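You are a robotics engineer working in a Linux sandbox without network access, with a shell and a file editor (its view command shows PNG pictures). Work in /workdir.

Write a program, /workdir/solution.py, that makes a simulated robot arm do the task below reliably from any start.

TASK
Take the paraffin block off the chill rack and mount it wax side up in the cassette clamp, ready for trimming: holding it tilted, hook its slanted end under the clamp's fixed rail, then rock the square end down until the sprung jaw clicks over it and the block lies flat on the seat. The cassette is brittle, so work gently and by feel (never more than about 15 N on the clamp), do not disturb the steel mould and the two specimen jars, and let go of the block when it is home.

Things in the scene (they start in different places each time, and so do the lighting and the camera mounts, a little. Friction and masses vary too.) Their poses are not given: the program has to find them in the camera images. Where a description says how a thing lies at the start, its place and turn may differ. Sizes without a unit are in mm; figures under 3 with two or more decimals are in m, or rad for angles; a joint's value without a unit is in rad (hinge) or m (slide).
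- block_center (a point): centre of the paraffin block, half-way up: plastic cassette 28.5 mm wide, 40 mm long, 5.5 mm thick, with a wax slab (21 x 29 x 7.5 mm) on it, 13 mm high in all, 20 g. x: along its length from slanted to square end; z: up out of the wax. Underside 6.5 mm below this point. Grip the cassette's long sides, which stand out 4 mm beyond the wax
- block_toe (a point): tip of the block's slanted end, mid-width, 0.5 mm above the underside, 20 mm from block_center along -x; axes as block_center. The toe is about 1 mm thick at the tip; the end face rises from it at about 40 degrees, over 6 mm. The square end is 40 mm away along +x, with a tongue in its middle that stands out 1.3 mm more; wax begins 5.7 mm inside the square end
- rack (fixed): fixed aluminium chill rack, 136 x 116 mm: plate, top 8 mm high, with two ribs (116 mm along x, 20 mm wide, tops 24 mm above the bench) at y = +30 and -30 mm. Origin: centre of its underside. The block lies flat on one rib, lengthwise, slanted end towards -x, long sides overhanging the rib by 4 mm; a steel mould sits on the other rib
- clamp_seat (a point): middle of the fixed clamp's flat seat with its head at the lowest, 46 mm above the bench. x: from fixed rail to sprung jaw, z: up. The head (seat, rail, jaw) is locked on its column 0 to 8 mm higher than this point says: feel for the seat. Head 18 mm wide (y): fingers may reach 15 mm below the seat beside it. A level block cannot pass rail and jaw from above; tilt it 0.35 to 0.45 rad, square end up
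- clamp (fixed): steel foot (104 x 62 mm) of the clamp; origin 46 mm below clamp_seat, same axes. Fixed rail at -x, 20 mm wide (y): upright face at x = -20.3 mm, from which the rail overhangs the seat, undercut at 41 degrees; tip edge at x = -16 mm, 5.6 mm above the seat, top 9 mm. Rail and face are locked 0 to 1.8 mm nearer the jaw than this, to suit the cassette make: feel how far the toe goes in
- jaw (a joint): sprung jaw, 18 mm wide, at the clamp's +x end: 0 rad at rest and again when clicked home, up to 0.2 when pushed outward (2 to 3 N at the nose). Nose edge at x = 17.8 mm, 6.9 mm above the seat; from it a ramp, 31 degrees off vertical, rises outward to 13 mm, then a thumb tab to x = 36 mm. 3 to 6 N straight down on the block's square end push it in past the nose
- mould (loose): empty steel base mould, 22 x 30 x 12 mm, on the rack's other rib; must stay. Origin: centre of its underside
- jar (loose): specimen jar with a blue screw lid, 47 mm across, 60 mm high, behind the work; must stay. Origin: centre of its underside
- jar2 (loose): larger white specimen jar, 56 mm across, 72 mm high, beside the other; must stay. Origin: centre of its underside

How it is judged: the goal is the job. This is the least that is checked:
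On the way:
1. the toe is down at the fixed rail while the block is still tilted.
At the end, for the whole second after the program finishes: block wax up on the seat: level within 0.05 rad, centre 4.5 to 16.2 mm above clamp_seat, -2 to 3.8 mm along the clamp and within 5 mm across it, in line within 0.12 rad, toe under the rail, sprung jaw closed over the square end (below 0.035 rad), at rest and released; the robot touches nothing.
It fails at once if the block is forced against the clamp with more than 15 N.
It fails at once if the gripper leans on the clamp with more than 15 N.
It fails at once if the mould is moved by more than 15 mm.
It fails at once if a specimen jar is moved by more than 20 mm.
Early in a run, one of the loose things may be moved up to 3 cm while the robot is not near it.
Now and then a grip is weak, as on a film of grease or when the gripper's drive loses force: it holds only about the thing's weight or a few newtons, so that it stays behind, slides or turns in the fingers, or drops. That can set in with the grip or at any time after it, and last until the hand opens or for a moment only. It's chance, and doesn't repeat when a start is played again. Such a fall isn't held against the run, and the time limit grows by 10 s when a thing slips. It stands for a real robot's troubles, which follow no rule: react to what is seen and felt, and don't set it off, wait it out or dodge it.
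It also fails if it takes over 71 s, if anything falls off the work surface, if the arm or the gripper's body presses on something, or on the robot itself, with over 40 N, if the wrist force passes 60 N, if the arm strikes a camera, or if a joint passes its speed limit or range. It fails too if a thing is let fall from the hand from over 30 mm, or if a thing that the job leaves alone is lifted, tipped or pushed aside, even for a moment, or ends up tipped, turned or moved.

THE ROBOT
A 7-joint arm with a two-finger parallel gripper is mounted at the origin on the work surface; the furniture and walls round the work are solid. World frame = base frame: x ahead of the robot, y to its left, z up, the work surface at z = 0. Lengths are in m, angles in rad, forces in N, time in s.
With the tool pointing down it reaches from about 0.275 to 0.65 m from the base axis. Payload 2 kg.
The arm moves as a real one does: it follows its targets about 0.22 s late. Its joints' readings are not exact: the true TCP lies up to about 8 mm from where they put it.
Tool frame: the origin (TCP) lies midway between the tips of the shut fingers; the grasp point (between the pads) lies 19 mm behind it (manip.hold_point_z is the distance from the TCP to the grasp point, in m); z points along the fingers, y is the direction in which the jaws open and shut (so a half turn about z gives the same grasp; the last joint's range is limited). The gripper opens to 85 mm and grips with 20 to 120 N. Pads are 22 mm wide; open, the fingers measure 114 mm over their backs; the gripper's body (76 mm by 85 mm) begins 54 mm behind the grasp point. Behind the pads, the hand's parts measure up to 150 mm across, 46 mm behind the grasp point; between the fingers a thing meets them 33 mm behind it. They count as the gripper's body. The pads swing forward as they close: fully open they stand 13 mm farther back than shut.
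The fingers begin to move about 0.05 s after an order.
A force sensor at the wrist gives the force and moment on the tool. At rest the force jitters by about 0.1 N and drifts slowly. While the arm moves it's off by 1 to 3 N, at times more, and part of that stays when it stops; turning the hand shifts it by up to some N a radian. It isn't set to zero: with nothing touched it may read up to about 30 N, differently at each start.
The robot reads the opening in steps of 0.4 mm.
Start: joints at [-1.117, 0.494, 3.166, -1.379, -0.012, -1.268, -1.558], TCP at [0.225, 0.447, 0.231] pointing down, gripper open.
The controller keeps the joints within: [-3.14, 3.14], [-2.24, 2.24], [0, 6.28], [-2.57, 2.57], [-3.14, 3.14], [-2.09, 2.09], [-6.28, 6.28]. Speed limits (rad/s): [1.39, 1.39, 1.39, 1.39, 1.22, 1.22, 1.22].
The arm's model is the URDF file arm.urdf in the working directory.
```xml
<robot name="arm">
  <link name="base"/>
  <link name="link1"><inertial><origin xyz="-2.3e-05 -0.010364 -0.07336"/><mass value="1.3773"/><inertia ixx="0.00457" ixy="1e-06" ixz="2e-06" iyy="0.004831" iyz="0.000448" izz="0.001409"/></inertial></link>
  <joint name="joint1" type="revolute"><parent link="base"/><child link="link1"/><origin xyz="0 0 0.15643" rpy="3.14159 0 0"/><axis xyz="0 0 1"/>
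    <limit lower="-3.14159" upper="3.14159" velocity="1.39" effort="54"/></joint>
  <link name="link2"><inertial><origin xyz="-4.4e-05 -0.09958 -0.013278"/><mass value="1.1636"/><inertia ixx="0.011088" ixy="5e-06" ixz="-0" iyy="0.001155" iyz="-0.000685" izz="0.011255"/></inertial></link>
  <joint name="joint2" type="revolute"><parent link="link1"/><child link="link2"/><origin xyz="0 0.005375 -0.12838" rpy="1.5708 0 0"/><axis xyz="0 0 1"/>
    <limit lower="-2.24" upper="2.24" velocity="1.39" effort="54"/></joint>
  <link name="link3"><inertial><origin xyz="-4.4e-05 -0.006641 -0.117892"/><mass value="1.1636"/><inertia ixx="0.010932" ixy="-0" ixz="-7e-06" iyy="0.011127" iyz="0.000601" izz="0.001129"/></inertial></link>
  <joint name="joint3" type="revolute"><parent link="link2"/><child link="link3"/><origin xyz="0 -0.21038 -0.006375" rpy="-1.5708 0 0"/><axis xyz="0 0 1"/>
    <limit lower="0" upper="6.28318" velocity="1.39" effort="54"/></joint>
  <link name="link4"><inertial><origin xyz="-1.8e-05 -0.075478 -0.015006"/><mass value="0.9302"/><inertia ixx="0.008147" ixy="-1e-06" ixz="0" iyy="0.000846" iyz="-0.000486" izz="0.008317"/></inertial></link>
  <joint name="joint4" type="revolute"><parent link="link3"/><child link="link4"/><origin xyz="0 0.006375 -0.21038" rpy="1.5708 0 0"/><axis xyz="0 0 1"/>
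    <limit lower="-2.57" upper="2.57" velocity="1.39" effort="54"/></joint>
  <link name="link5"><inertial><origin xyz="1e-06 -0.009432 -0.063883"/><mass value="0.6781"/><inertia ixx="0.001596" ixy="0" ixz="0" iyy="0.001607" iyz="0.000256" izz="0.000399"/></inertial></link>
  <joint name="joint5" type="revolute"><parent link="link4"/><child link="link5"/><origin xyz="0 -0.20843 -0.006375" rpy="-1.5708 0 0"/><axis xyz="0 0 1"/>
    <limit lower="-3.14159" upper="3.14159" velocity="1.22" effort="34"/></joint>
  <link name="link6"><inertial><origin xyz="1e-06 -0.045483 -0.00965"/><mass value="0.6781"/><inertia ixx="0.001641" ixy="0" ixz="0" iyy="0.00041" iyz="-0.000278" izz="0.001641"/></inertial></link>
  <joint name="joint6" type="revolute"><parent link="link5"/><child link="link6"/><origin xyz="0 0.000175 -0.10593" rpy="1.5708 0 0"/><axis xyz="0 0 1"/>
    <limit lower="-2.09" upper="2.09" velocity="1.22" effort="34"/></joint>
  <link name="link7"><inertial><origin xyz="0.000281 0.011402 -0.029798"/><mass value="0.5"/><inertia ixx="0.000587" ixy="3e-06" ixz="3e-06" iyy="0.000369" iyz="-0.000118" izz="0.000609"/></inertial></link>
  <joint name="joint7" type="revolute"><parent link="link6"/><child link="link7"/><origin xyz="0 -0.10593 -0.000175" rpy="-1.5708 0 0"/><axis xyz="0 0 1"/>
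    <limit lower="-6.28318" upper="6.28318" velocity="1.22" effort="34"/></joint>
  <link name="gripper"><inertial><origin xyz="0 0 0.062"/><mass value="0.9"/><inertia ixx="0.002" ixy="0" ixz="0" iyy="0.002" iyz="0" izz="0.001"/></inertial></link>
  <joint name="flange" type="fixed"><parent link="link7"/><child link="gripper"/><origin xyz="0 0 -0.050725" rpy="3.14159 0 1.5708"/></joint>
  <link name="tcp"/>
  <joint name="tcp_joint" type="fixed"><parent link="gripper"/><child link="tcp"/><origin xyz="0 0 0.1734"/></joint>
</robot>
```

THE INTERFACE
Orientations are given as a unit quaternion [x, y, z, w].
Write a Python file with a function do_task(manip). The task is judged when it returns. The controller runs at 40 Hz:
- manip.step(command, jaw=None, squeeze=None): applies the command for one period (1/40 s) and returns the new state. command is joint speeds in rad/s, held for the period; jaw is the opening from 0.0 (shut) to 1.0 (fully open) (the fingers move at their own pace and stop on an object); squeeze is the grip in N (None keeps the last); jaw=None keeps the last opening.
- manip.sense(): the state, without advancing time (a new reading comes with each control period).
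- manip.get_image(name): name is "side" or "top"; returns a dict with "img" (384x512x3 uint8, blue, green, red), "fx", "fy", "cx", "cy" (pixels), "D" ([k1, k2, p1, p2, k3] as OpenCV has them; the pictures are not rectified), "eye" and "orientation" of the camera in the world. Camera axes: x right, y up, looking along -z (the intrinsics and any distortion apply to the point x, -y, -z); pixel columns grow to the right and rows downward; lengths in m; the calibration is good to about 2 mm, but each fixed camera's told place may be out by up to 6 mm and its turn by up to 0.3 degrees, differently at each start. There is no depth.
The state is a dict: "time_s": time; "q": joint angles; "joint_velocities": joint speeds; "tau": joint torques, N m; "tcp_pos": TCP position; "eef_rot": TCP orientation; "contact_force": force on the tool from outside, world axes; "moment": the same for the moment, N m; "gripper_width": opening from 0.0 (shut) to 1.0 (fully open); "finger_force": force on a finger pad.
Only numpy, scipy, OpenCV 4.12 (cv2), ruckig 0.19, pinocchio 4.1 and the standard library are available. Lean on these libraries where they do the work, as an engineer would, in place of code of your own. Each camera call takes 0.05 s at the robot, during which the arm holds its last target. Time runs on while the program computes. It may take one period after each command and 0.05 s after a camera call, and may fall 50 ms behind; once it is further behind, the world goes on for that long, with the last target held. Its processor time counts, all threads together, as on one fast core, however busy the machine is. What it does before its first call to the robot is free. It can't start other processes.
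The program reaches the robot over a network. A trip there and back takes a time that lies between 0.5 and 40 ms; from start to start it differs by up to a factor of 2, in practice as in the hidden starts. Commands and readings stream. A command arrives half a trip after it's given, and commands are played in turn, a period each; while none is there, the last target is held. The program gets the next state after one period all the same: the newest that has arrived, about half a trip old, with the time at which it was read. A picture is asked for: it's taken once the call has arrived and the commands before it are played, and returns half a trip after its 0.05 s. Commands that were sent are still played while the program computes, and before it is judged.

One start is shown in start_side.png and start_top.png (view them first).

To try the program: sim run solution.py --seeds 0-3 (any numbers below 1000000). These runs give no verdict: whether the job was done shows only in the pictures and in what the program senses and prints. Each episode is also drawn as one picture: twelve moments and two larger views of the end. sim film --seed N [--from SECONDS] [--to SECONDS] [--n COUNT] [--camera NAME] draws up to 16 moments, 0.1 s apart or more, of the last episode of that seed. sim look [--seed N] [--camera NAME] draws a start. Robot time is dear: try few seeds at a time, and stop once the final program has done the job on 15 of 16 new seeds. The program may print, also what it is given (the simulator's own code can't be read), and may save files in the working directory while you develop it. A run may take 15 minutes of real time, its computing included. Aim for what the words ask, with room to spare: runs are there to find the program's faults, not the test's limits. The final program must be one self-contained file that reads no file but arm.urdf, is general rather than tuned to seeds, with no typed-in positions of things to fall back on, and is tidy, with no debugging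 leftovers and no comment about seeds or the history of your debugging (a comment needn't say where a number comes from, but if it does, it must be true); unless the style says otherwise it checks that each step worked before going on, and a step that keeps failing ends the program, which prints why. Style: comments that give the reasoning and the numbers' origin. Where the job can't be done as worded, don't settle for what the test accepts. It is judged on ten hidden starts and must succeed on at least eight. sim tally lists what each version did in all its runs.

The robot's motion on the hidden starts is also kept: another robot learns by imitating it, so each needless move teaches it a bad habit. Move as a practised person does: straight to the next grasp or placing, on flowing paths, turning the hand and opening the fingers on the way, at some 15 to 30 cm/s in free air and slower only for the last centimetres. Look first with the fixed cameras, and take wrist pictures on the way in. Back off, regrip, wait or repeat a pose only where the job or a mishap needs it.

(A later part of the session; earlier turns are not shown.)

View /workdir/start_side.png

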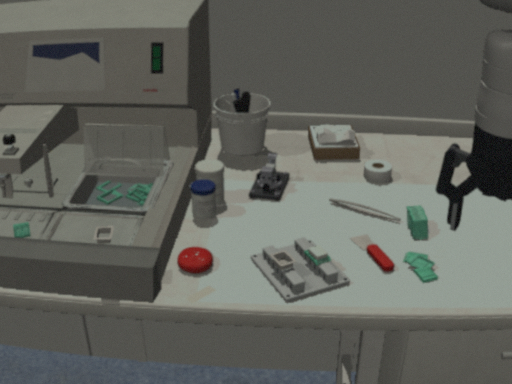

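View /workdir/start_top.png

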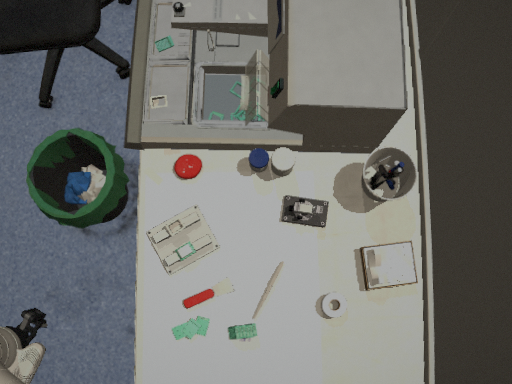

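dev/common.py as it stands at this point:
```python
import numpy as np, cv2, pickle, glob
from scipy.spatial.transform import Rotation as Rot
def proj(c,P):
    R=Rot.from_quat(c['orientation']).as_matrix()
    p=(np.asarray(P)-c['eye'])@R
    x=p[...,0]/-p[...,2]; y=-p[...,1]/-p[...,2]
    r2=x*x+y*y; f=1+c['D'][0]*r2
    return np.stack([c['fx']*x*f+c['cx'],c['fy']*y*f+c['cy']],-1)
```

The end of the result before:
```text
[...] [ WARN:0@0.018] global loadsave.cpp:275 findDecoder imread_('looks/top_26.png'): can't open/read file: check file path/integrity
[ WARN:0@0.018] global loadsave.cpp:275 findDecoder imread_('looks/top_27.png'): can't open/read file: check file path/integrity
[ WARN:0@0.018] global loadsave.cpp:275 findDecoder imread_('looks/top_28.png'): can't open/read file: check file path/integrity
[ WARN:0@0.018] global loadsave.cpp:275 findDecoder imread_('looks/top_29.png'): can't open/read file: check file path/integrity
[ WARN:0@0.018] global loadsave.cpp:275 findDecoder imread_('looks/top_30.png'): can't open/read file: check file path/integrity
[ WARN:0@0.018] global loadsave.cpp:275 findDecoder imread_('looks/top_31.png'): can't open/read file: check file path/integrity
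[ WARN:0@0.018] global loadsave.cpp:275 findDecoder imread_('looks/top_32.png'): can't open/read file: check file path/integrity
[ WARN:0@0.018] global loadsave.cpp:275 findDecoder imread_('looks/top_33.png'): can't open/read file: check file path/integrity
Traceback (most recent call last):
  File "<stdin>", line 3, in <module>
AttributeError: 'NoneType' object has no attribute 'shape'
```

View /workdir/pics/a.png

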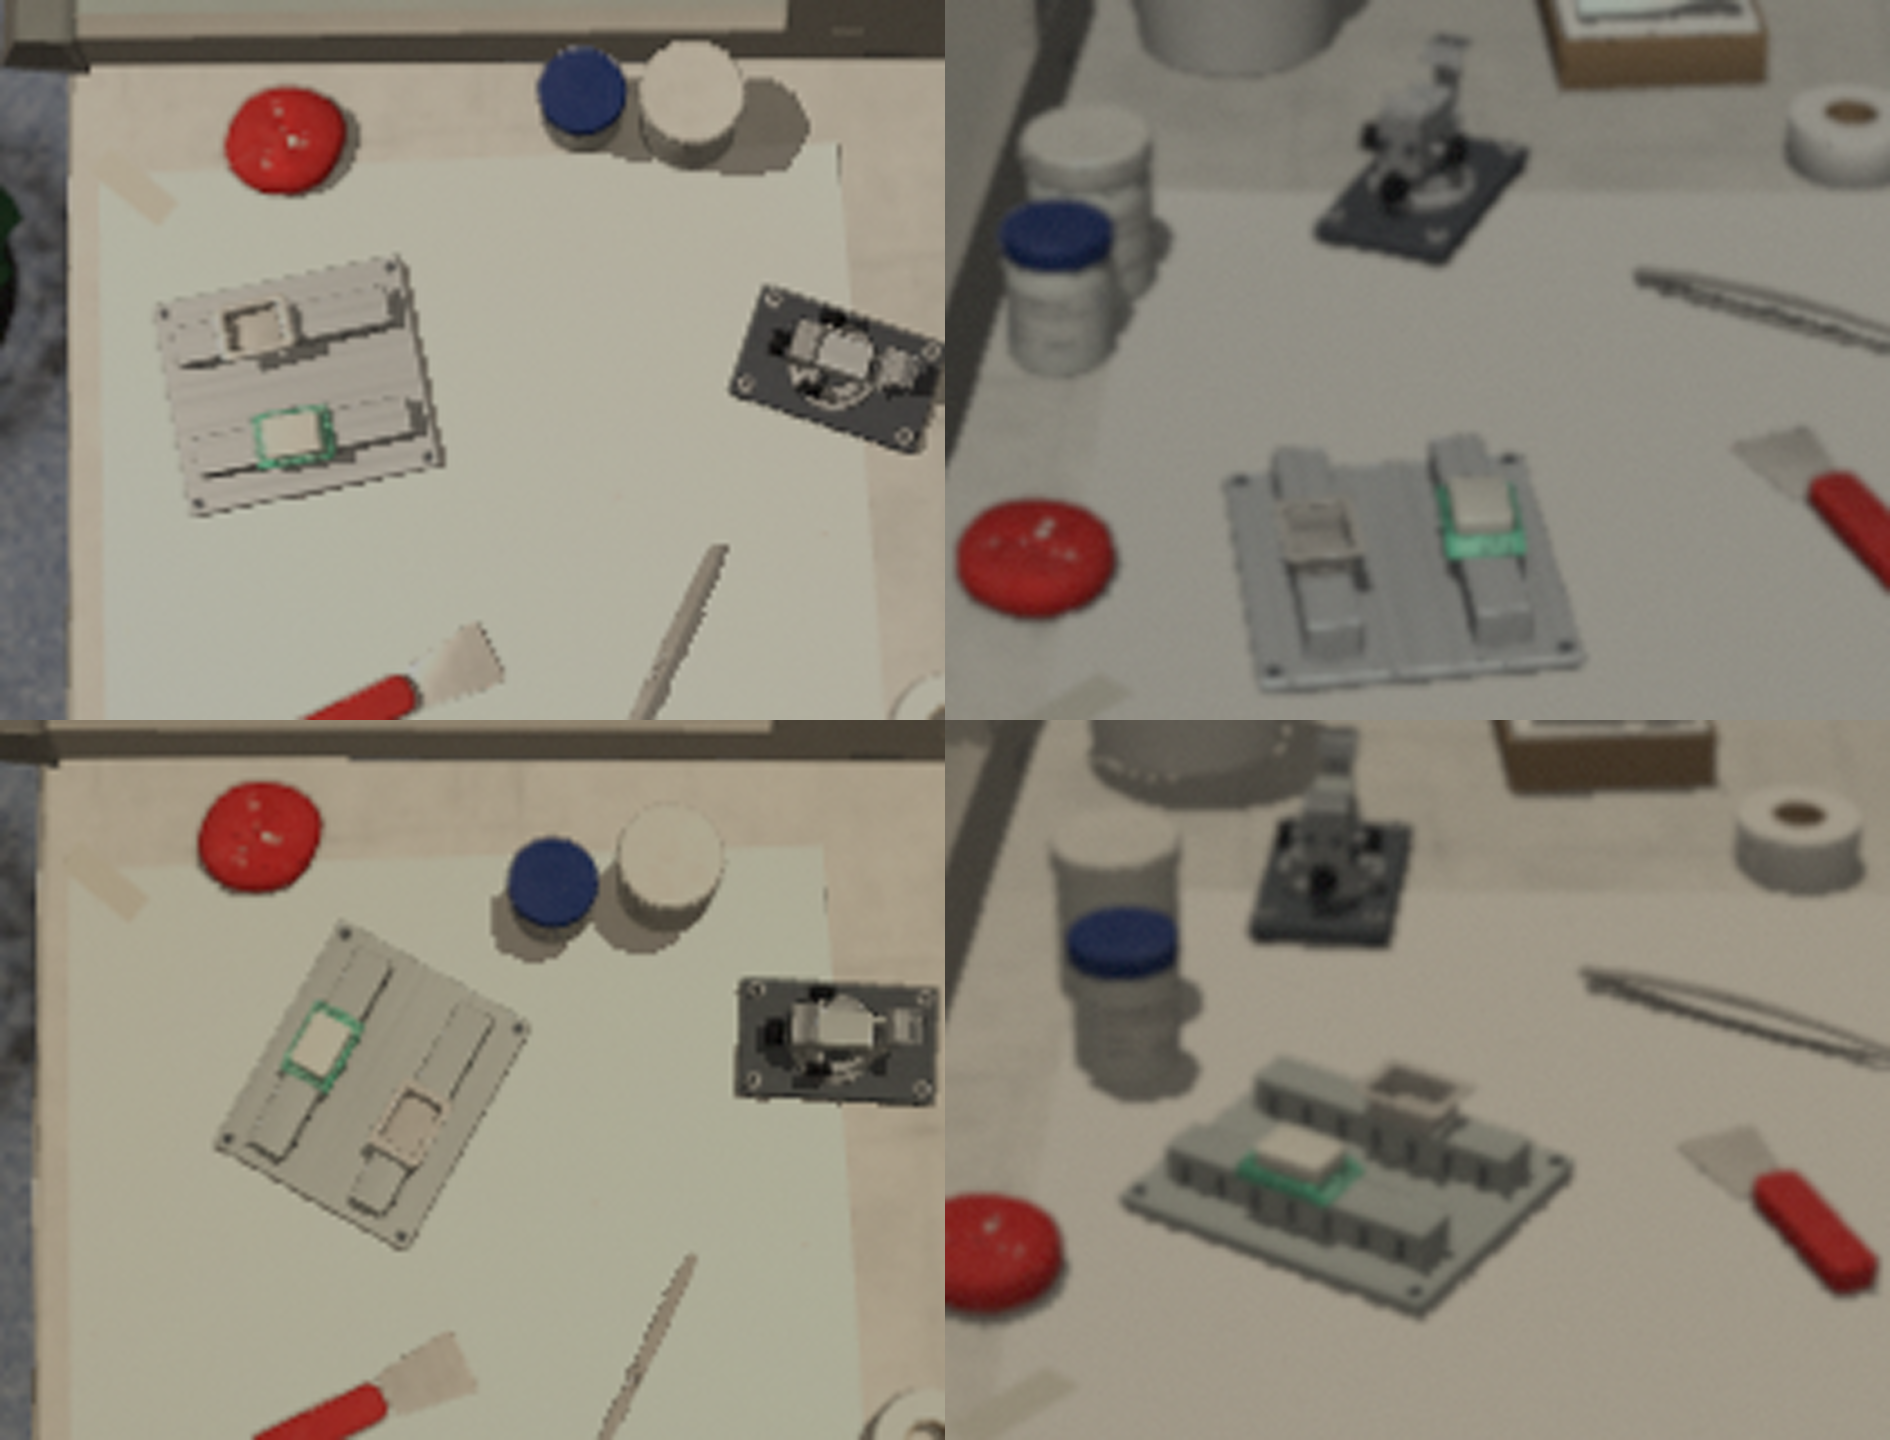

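```bash
cd /workdir; ls pics | head -50; sim look --seed 4 --camera top
```

```text
a.png
b.png
look_1.png
look_10.png
look_11.png
look_12.png
look_13.png
look_14.png
look_15.png
look_16.png
look_17.png
look_18.png
look_19.png
look_2.png
look_20.png
look_21.png
look_22.png
look_23.png
look_24.png
look_25.png
look_26.png
look_27.png
look_28.png
look_29.png
look_3.png
look_30.png
look_31.png
look_4.png
look_5.png
look_6.png
look_7.png
look_8.png
look_9.png
picture: /workdir/pics/look_32.png
```

```bash
cd /workdir; for s in $(seq 4 33); do mv pics/look_$((s-2)).png looks/top_$s.png; done; python3 - <<'E'
import cv2,numpy as np
ims=[cv2.imread(f'looks/top_{s}.png') for s in range(4,34)]
print(ims[0].shape)
t=[cv2.resize(i[130:310,125:365],None,fx=1.4,fy=1.4,interpolation=cv2.INTER_CUBIC) for i in ims]
cv2.imwrite('pics/a.png',np.vstack([np.hstack(t[i*5:i*5+5]) for i in range(6)]))
E
```

View /workdir/pics/a.png

```text
(384, 512, 3)
```

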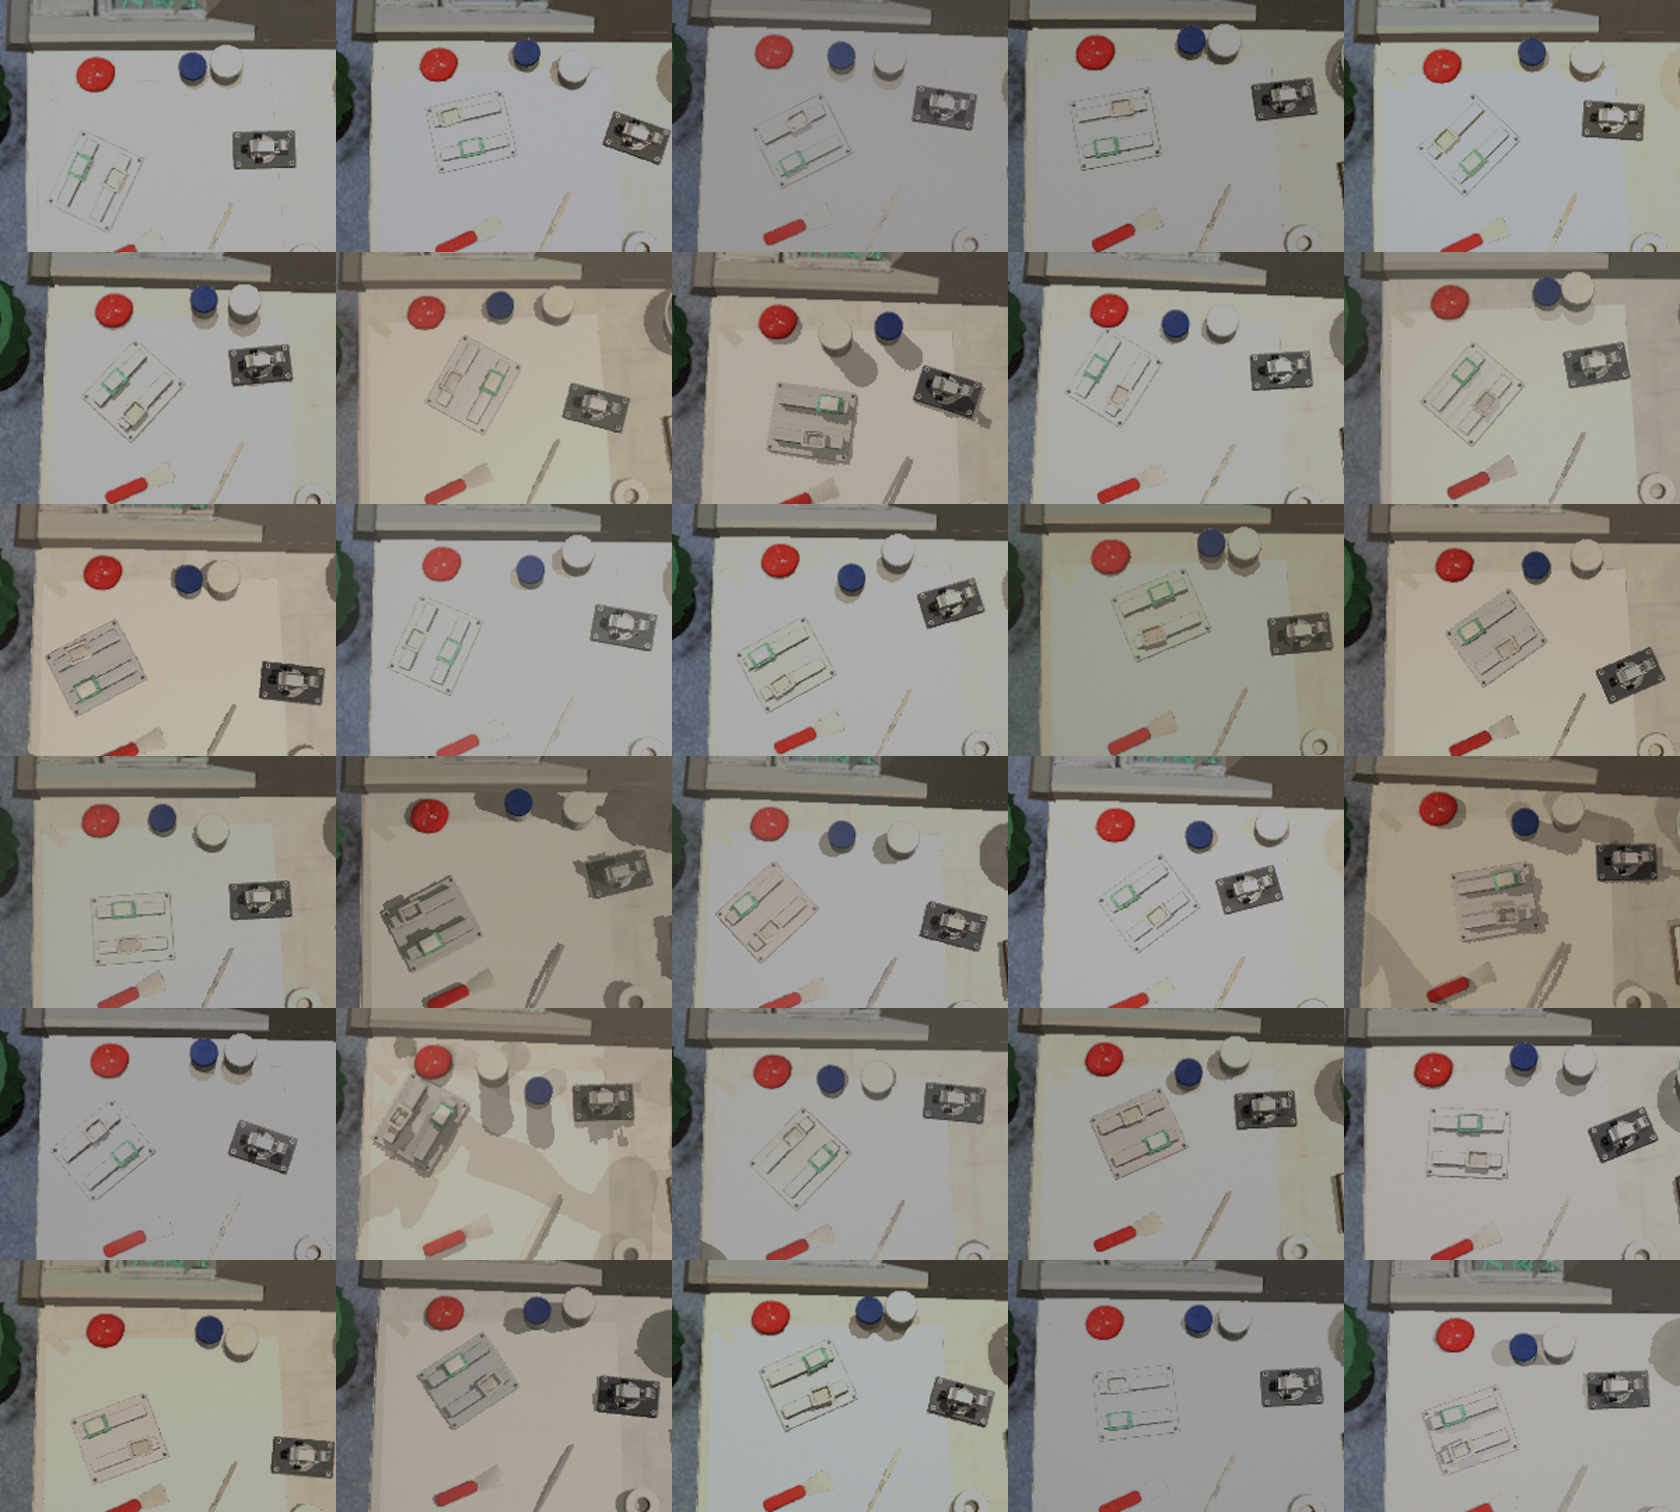

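```bash
cd /workdir; cat > dev/exp1.py <<'E'
import numpy as np, pickle, cv2, pinocchio as pin
from scipy.spatial.transform import Rotation as Rot
DT=.025
M=pin.buildModelFromUrdf('arm.urdf'); D=M.createData(); F=M.getFrameId('tcp')
def fk(q):
    pin.framesForwardKinematics(M,D,q); return D.oMf[F].translation.copy(),D.oMf[F].rotation.copy()
def ik(q,p,R):
    q=q.copy()
    for _ in range(4):
        p0,R0=fk(q); e=np.r_[p-p0,pin.log3(R@R0.T)]
        J=pin.computeFrameJacobian(M,D,q,F,pin.LOCAL_WORLD_ALIGNED)
        q+=J.T@np.linalg.solve(J@J.T+1e-8*np.eye(6),e)
    return q
def back(c,uv,z):
    K=np.array([[c['fx'],0,c['cx']],[0,c['fy'],c['cy']],[0,0,1]])
    n=cv2.undistortPoints(np.array(uv,float).reshape(-1,1,2),K,c['D']).reshape(-1,2)
    d=np.c_[n[:,0],-n[:,1],-np.ones(len(n))]@Rot.from_quat(c['orientation']).as_matrix().T
    return c['eye']+d*((z-c['eye'][2])/d[:,2])[:,None]
def rect(c,mask,z):
    n,l,st,ce=cv2.connectedComponentsWithStats(mask.astype(np.uint8)); k=1+np.argmax(st[1:,4])
    v,u=np.nonzero(l==k); P=back(c,np.c_[u,v],z)
    (x,y),(w,h),a=cv2.minAreaRect((P[:,:2]*1000).astype(np.float32)); a=np.radians(a)+(np.pi/2 if h>w else 0)
    a=(a+np.pi*.9)%np.pi-np.pi*.9
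    return np.array([x/1000,y/1000,z]),a
def ori(yaw,lean):
    return (Rot.from_euler('z',yaw)*Rot.from_euler('y',lean)*Rot.from_euler('y',np.pi)).as_matrix()
def do_task(manip):
    s=manip.sense(); st={'q':s['q'].copy(),'s':s}; log=[]; pics=[]
    def step(q,**k):
        s=manip.step((q-st['q'])/DT,**k); st['q']=q; st['s']=s; log.append(dict(s,qc=q)); return s
    def move(p,R,T,**k):
        p0,R0=fk(st['q']); w=pin.log3(R@R0.T); n=int(T/DT)
        for i in range(1,n+1):
            u=i/n; u=u**3*(10-15*u+6*u*u); step(ik(st['q'],p0+u*(p-p0),pin.exp3(u*w)@R0),**k)
    def wait(T,**k):
        for _ in range(int(T/DT)): step(st['q'],**k)
    def look(tag):
        pics.append(dict(tag=tag,top=manip.get_image('top'),side=manip.get_image('side'),s=manip.sense()))
    look('start'); c=pics[0]['top']; im=c['img'].astype(float)
    roi=np.zeros(im.shape[:2],bool); roi[165:285,150:270]=1
    b,by=rect(c,cv2.morphologyEx((((im[...,1]-im[...,2])>18)&((im[...,1]-im[...,0])>5)&roi).astype(np.uint8),cv2.MORPH_CLOSE,np.ones((5,5))),.029)
    roi[:]=0; roi[185:285,265:362]=1
    k,ky=rect(c,cv2.morphologyEx(((im.max(2)<95)&roi).astype(np.uint8),cv2.MORPH_CLOSE,np.ones((3,3))),.008)
    print(b,by,k,ky)
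    move(b+[0,0,.08],ori(by,0),3.4,jaw=.6); wait(.6); look('b80')
    move(b+[0,0,.03],ori(by,0),.8); wait(.6); look('b30')
    move(b+[0,0,.03],ori(by,.25),.8); wait(.6); look('b30l')
    move(b+[0,0,.03],ori(by,-.25),1.2); wait(.6); look('b30m')
    move(k+[0,0,.09],ori(ky,-.2),2.5,jaw=28.5/85); wait(.6); look('c')
    move(k+[0,0,.09],ori(ky,-.43),1); wait(.6); look('cm')
    p=k+[-.04,.085,.09]
    move(p,ori(ky,0),1.3); p[2]=.014; move(p,ori(ky,0),1.); wait(.6)
    f0=st['s']['contact_force'].copy()
    for i in range(300):
        p=p-[0,0,.004*DT]; s=step(ik(st['q'],p,ori(ky,0)))
        if s['contact_force'][2]-f0[2]>2: break
    wait(1); look('touch')
    move(p+[0,0,-.0005],ori(ky,0),.025); wait(.8)
    move(p+[0,0,.003],ori(ky,0),.1); wait(.8)
    pickle.dump(dict(log=log,pics=pics,b=b,by=by,k=k,ky=ky),open('data/e1_%.4f.pkl'%c['eye'][0],'wb'))
E
sim run dev/exp1.py --seeds 0-1; ls data pics
```

```text
seed 0: ran (24.08 s)
  peaks (forces smoothed over 0.04 s; joint_speed as a share of its limit): {'wrist_N': 6.77, 'joint_speed': 0.69}
  printed:
    [0.44262912 0.1271226  0.029     ] -1.5653151527204718 [ 0.51272443 -0.1126032   0.008     ] -1.3903329746115345
seed 1: ran (24.11 s)
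  peaks (forces smoothed over 0.04 s; joint_speed as a share of its limit): {'wrist_N': 6.63, 'joint_speed': 0.99}
  printed:
    [0.51597327 0.14263884 0.029     ] -0.5434792731357403 [ 0.51590448 -0.12336066  0.008     ] -1.6415121753261523
seed 0 drawn, picture: /workdir/pics/film_6_0.png
seed 1 drawn, picture: /workdir/pics/film_6_1.png
2 run
data:
e1_0.3105.pkl
e1_0.3107.pkl
g_0.29680.0161.pkl
g_0.31050.0236.pkl
g_0.31070.0343.pkl
g_0.31200.0157.pkl

pics:
a.png
b.png
film_6_0.png
film_6_1.png
look_1.png
look_32.png
```

```bash
cd /workdir; cat > dev/v2.py <<'E'
import sys; sys.path.insert(0,'dev')
from common import *
for f,o in zip(['data/e1_0.3107.pkl','data/e1_0.3105.pkl'],'ab'):
    d=pickle.load(open(f,'rb')); rows=[]
    for p in d['pics']:
        r=[]
        for n in ('top','side'):
            uv=proj(p[n],p['s']['tcp_pos']); im=cv2.copyMakeBorder(p[n]['img'],100,100,100,100,0)
            u,v=np.round(uv).astype(int)+100
            c=cv2.resize(im[v-60:v+40,u-55:u+45] if n=='top' else im[v-60:v+40,u-50:u+50],None,fx=4.5,fy=4.5,interpolation=cv2.INTER_CUBIC)
            c=(255*(c/200.).clip(0,1)**.7).astype(np.uint8)
            cv2.circle(c,(int(55.5*4.5) if n=='top' else int(50.5*4.5),int(60.5*4.5)),3,(0,0,255),-1); cv2.putText(c,p['tag'],(5,20),0,.7,(0,255,255),2)
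            r.append(c)
        rows.append(np.hstack(r))
    cv2.imwrite(f'pics/{o}.png',np.vstack([np.hstack(rows[i*2:i*2+2]) for i in range(4)]))
E
python3 dev/v2.py
```

View /workdir/pics/a.png

View /workdir/pics/film_6_1.png

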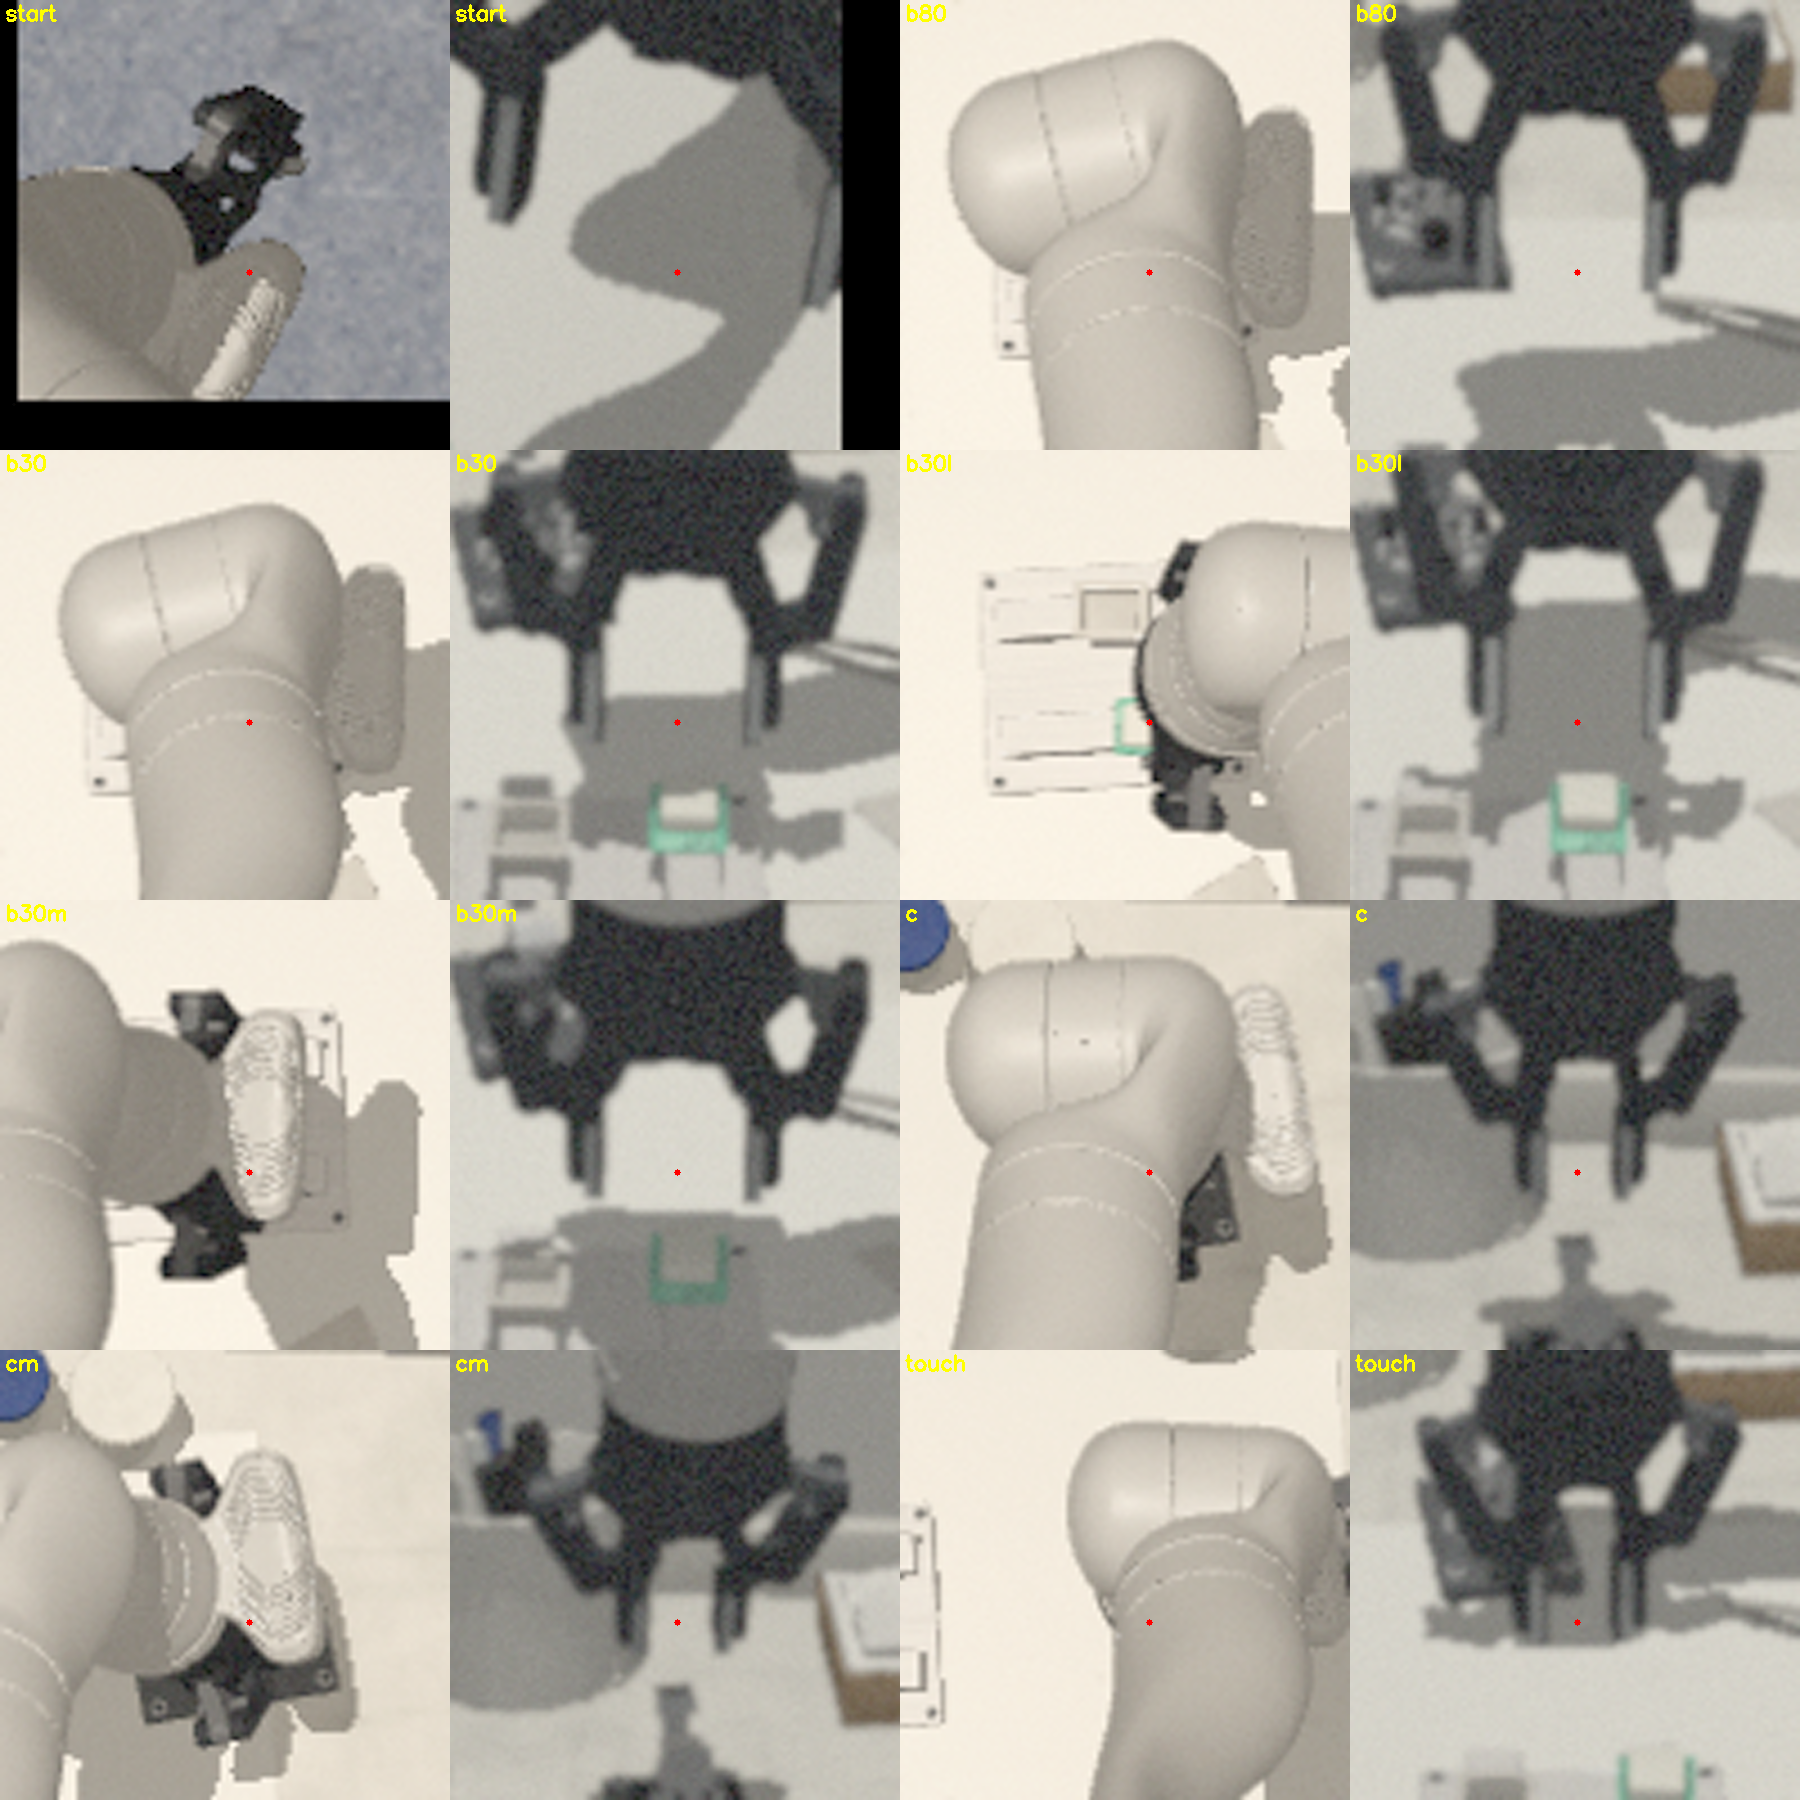

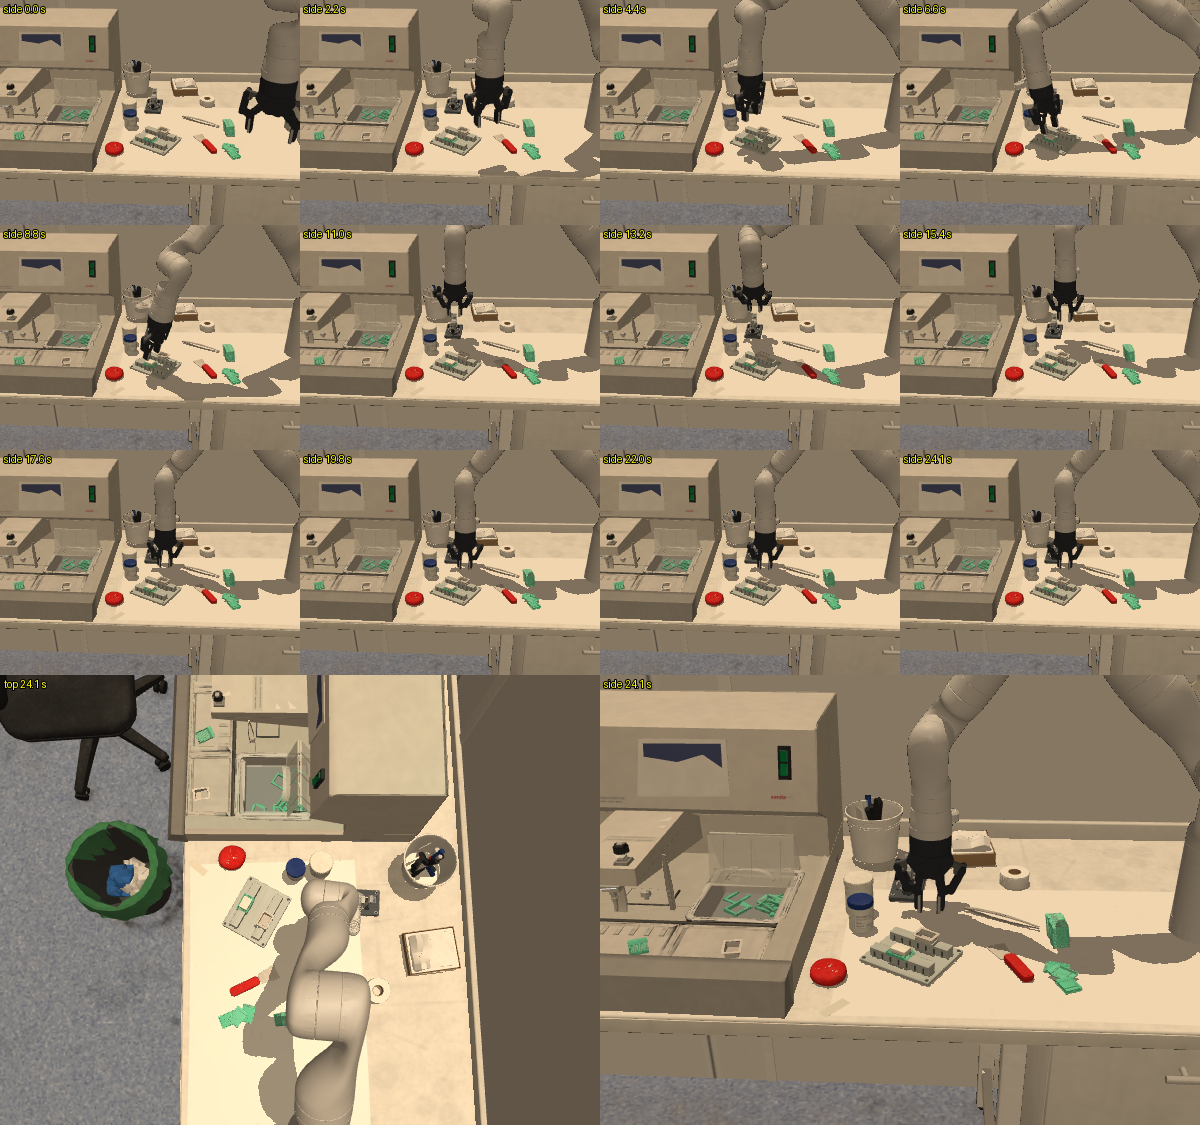

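```bash
cd /workdir; cat >> dev/common.py <<'E'
def plot(series,path,W=1600,H=260):
    """series: list of (title,t,[ys])"""
    cols=[(0,0,220),(0,150,0),(220,0,0),(0,140,200),(160,0,160),(120,120,0),(0,0,0)]
    ims=[]
    for title,t,ys in series:
        im=np.full((H,W,3),255,np.uint8); ys=np.atleast_2d(np.array(ys,float)); t=np.array(t)
        lo,hi=np.nanmin(ys),np.nanmax(ys); hi+=1e-9
        X=lambda a:60+(a-t[0])/(t[-1]-t[0])*(W-70); Y=lambda a:H-20-(a-lo)/(hi-lo)*(H-35)
        def ticks(a,b,n):
            s=10**np.floor(np.log10((b-a)/n)); s*=[m for m in (1,2,5,10) if (b-a)/(s*m)<=n][0]; return np.arange(np.ceil(a/s)*s,b,s)
        for v in ticks(lo,hi,8): cv2.line(im,(60,int(Y(v))),(W,int(Y(v))),(225,)*3); cv2.putText(im,'%.4g'%round(v,6),(2,int(Y(v))+4),0,.4,(0,0,0))
        for v in ticks(t[0],t[-1],25): cv2.line(im,(int(X(v)),0),(int(X(v)),H-20),(225,)*3); cv2.putText(im,'%.4g'%v,(int(X(v))-10,H-5),0,.4,(0,0,0))
        for y,c in zip(ys,cols): cv2.polylines(im,[(np.c_[X(t),Y(np.nan_to_num(y))]*16).astype(np.int32)],False,c,1,cv2.LINE_AA,4)
        cv2.putText(im,title,(70,14),0,.5,(0,0,0)); ims.append(im)
    cv2.imwrite(path,np.vstack(ims))
E
cat > dev/d1.py <<'E'
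import sys; sys.path.insert(0,'dev')
from common import *
from exp1 import fk
for f,o in zip(['data/e1_0.3107.pkl','data/e1_0.3105.pkl'],'ab'):
    d=pickle.load(open(f,'rb')); L=d['log']
    g=lambda k:np.array([l[k] for l in L]); t=g('time_s'); pc=np.array([fk(q)[0] for q in g('qc')]); p=g('tcp_pos'); F=g('contact_force'); F=F-F[0]; Mo=g('moment')-L[0]['moment']
    m=t>18.3
    plot([('q err',t,(g('qc')-g('q')).T),('F',t,F.T),('M',t,Mo.T),('z',t[m],[pc[m,2]*1e3,p[m,2]*1e3]),('perr',t[m],(pc-p)[m].T*1e3),('F',t[m],F[m].T)],f'pics/{o}.png')
    print(np.unique(np.round(np.diff(t),4),return_counts=True), t[0])
    for pk in d['pics']:
        i=np.searchsorted(t,pk['s']['time_s'])-1
        print(pk['tag'],pk['s']['time_s'],t[i],np.round((L[i]['qc']-pk['s']['q'])*1e3,2),pk['s']['gripper_width']*85, pk['top'].keys())
E
python3 dev/d1.py
```

View /workdir/pics/a.png

```text
(array([0.025 , 0.125 , 0.1333]), array([871,   6,   1])) 0.125
start 0.1 22.7833 [1201.24  268.01  -59.23 -377.87   53.44  645.38 1763.65] 84.9233606557377 dict_keys(['img', 'fx', 'fy', 'cx', 'cy', 'D', 'eye', 'orientation'])
b80 4.175 4.075 [-0.01 -0.    0.01  0.    0.01 -0.    0.02] 51.1672131147541 dict_keys(['img', 'fx', 'fy', 'cx', 'cy', 'D', 'eye', 'orientation'])
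b30 5.65 5.55 [ 0.   -0.01  0.01 -0.01  0.01  0.04  0.  ] 51.1672131147541 dict_keys(['img', 'fx', 'fy', 'cx', 'cy', 'D', 'eye', 'orientation'])
b30l 7.1333 7.025 [ 0.02 -0.   -0.06 -0.01 -0.06  0.01  0.1 ] 51.1672131147541 dict_keys(['img', 'fx', 'fy', 'cx', 'cy', 'D', 'eye', 'orientation'])
b30m 8.9833 8.8833 [-0.01  0.01  0.04  0.03  0.04 -0.05 -0.06] 51.1672131147541 dict_keys(['img', 'fx', 'fy', 'cx', 'cy', 'D', 'eye', 'orientation'])
c 12.1583 12.0583 [-0.   -0.    0.    0.01 -0.   -0.02  0.02] 28.426229508196723 dict_keys(['img', 'fx', 'fy', 'cx', 'cy', 'D', 'eye', 'orientation'])
cm 13.8333 13.7333 [-0.01 -0.    0.03 -0.01  0.04  0.01 -0.06] 28.426229508196723 dict_keys(['img', 'fx', 'fy', 'cx', 'cy', 'D', 'eye', 'orientation'])
touch 21.0583 20.9583 [-0.02  1.92  0.08  0.27  0.02  1.1   0.01] 28.426229508196723 dict_keys(['img', 'fx', 'fy', 'cx', 'cy', 'D', 'eye', 'orientation'])
(array([0.025 , 0.125 , 0.1333]), array([872,   6,   1])) 0.125
start 0.1 22.8083 [1165.71  271.48   29.4  -366.19  -50.94  636.21 1625.39] 84.9233606557377 dict_keys(['img', 'fx', 'fy', 'cx', 'cy', 'D', 'eye', 'orientation'])
b80 4.175 4.075 [-0.   -0.   -0.    0.    0.    0.    0.96] 51.1672131147541 dict_keys(['img', 'fx', 'fy', 'cx', 'cy', 'D', 'eye', 'orientation'])
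b30 5.65 5.55 [ 0.   -0.01  0.   -0.02  0.01  0.04  0.94] 51.1672131147541 dict_keys(['img', 'fx', 'fy', 'cx', 'cy', 'D', 'eye', 'orientation'])
b30l 7.1333 7.025 [-0.    0.01 -0.02  0.07 -0.03 -0.1   0.98] 51.1672131147541 dict_keys(['img', 'fx', 'fy', 'cx', 'cy', 'D', 'eye', 'orientation'])
b30m 8.9833 8.8833 [-0.01 -0.    0.06 -0.05  0.06  0.08  0.85] 51.1672131147541 dict_keys(['img', 'fx', 'fy', 'cx', 'cy', 'D', 'eye', 'orientation'])
c 12.1583 12.0583 [-0.   -0.    0.    0.   -0.01 -0.01  0.93] 28.426229508196723 dict_keys(['img', 'fx', 'fy', 'cx', 'cy', 'D', 'eye', 'orientation'])
cm 13.8333 13.7333 [-0.    0.    0.03 -0.    0.03 -0.    0.9 ] 28.426229508196723 dict_keys(['img', 'fx', 'fy', 'cx', 'cy', 'D', 'eye', 'orientation'])
touch 21.0833 20.9833 [-0.03  1.88 -0.02  0.24 -0.06  1.12  0.94] 28.426229508196723 dict_keys(['img', 'fx', 'fy', 'cx', 'cy', 'D', 'eye', 'orientation'])
```

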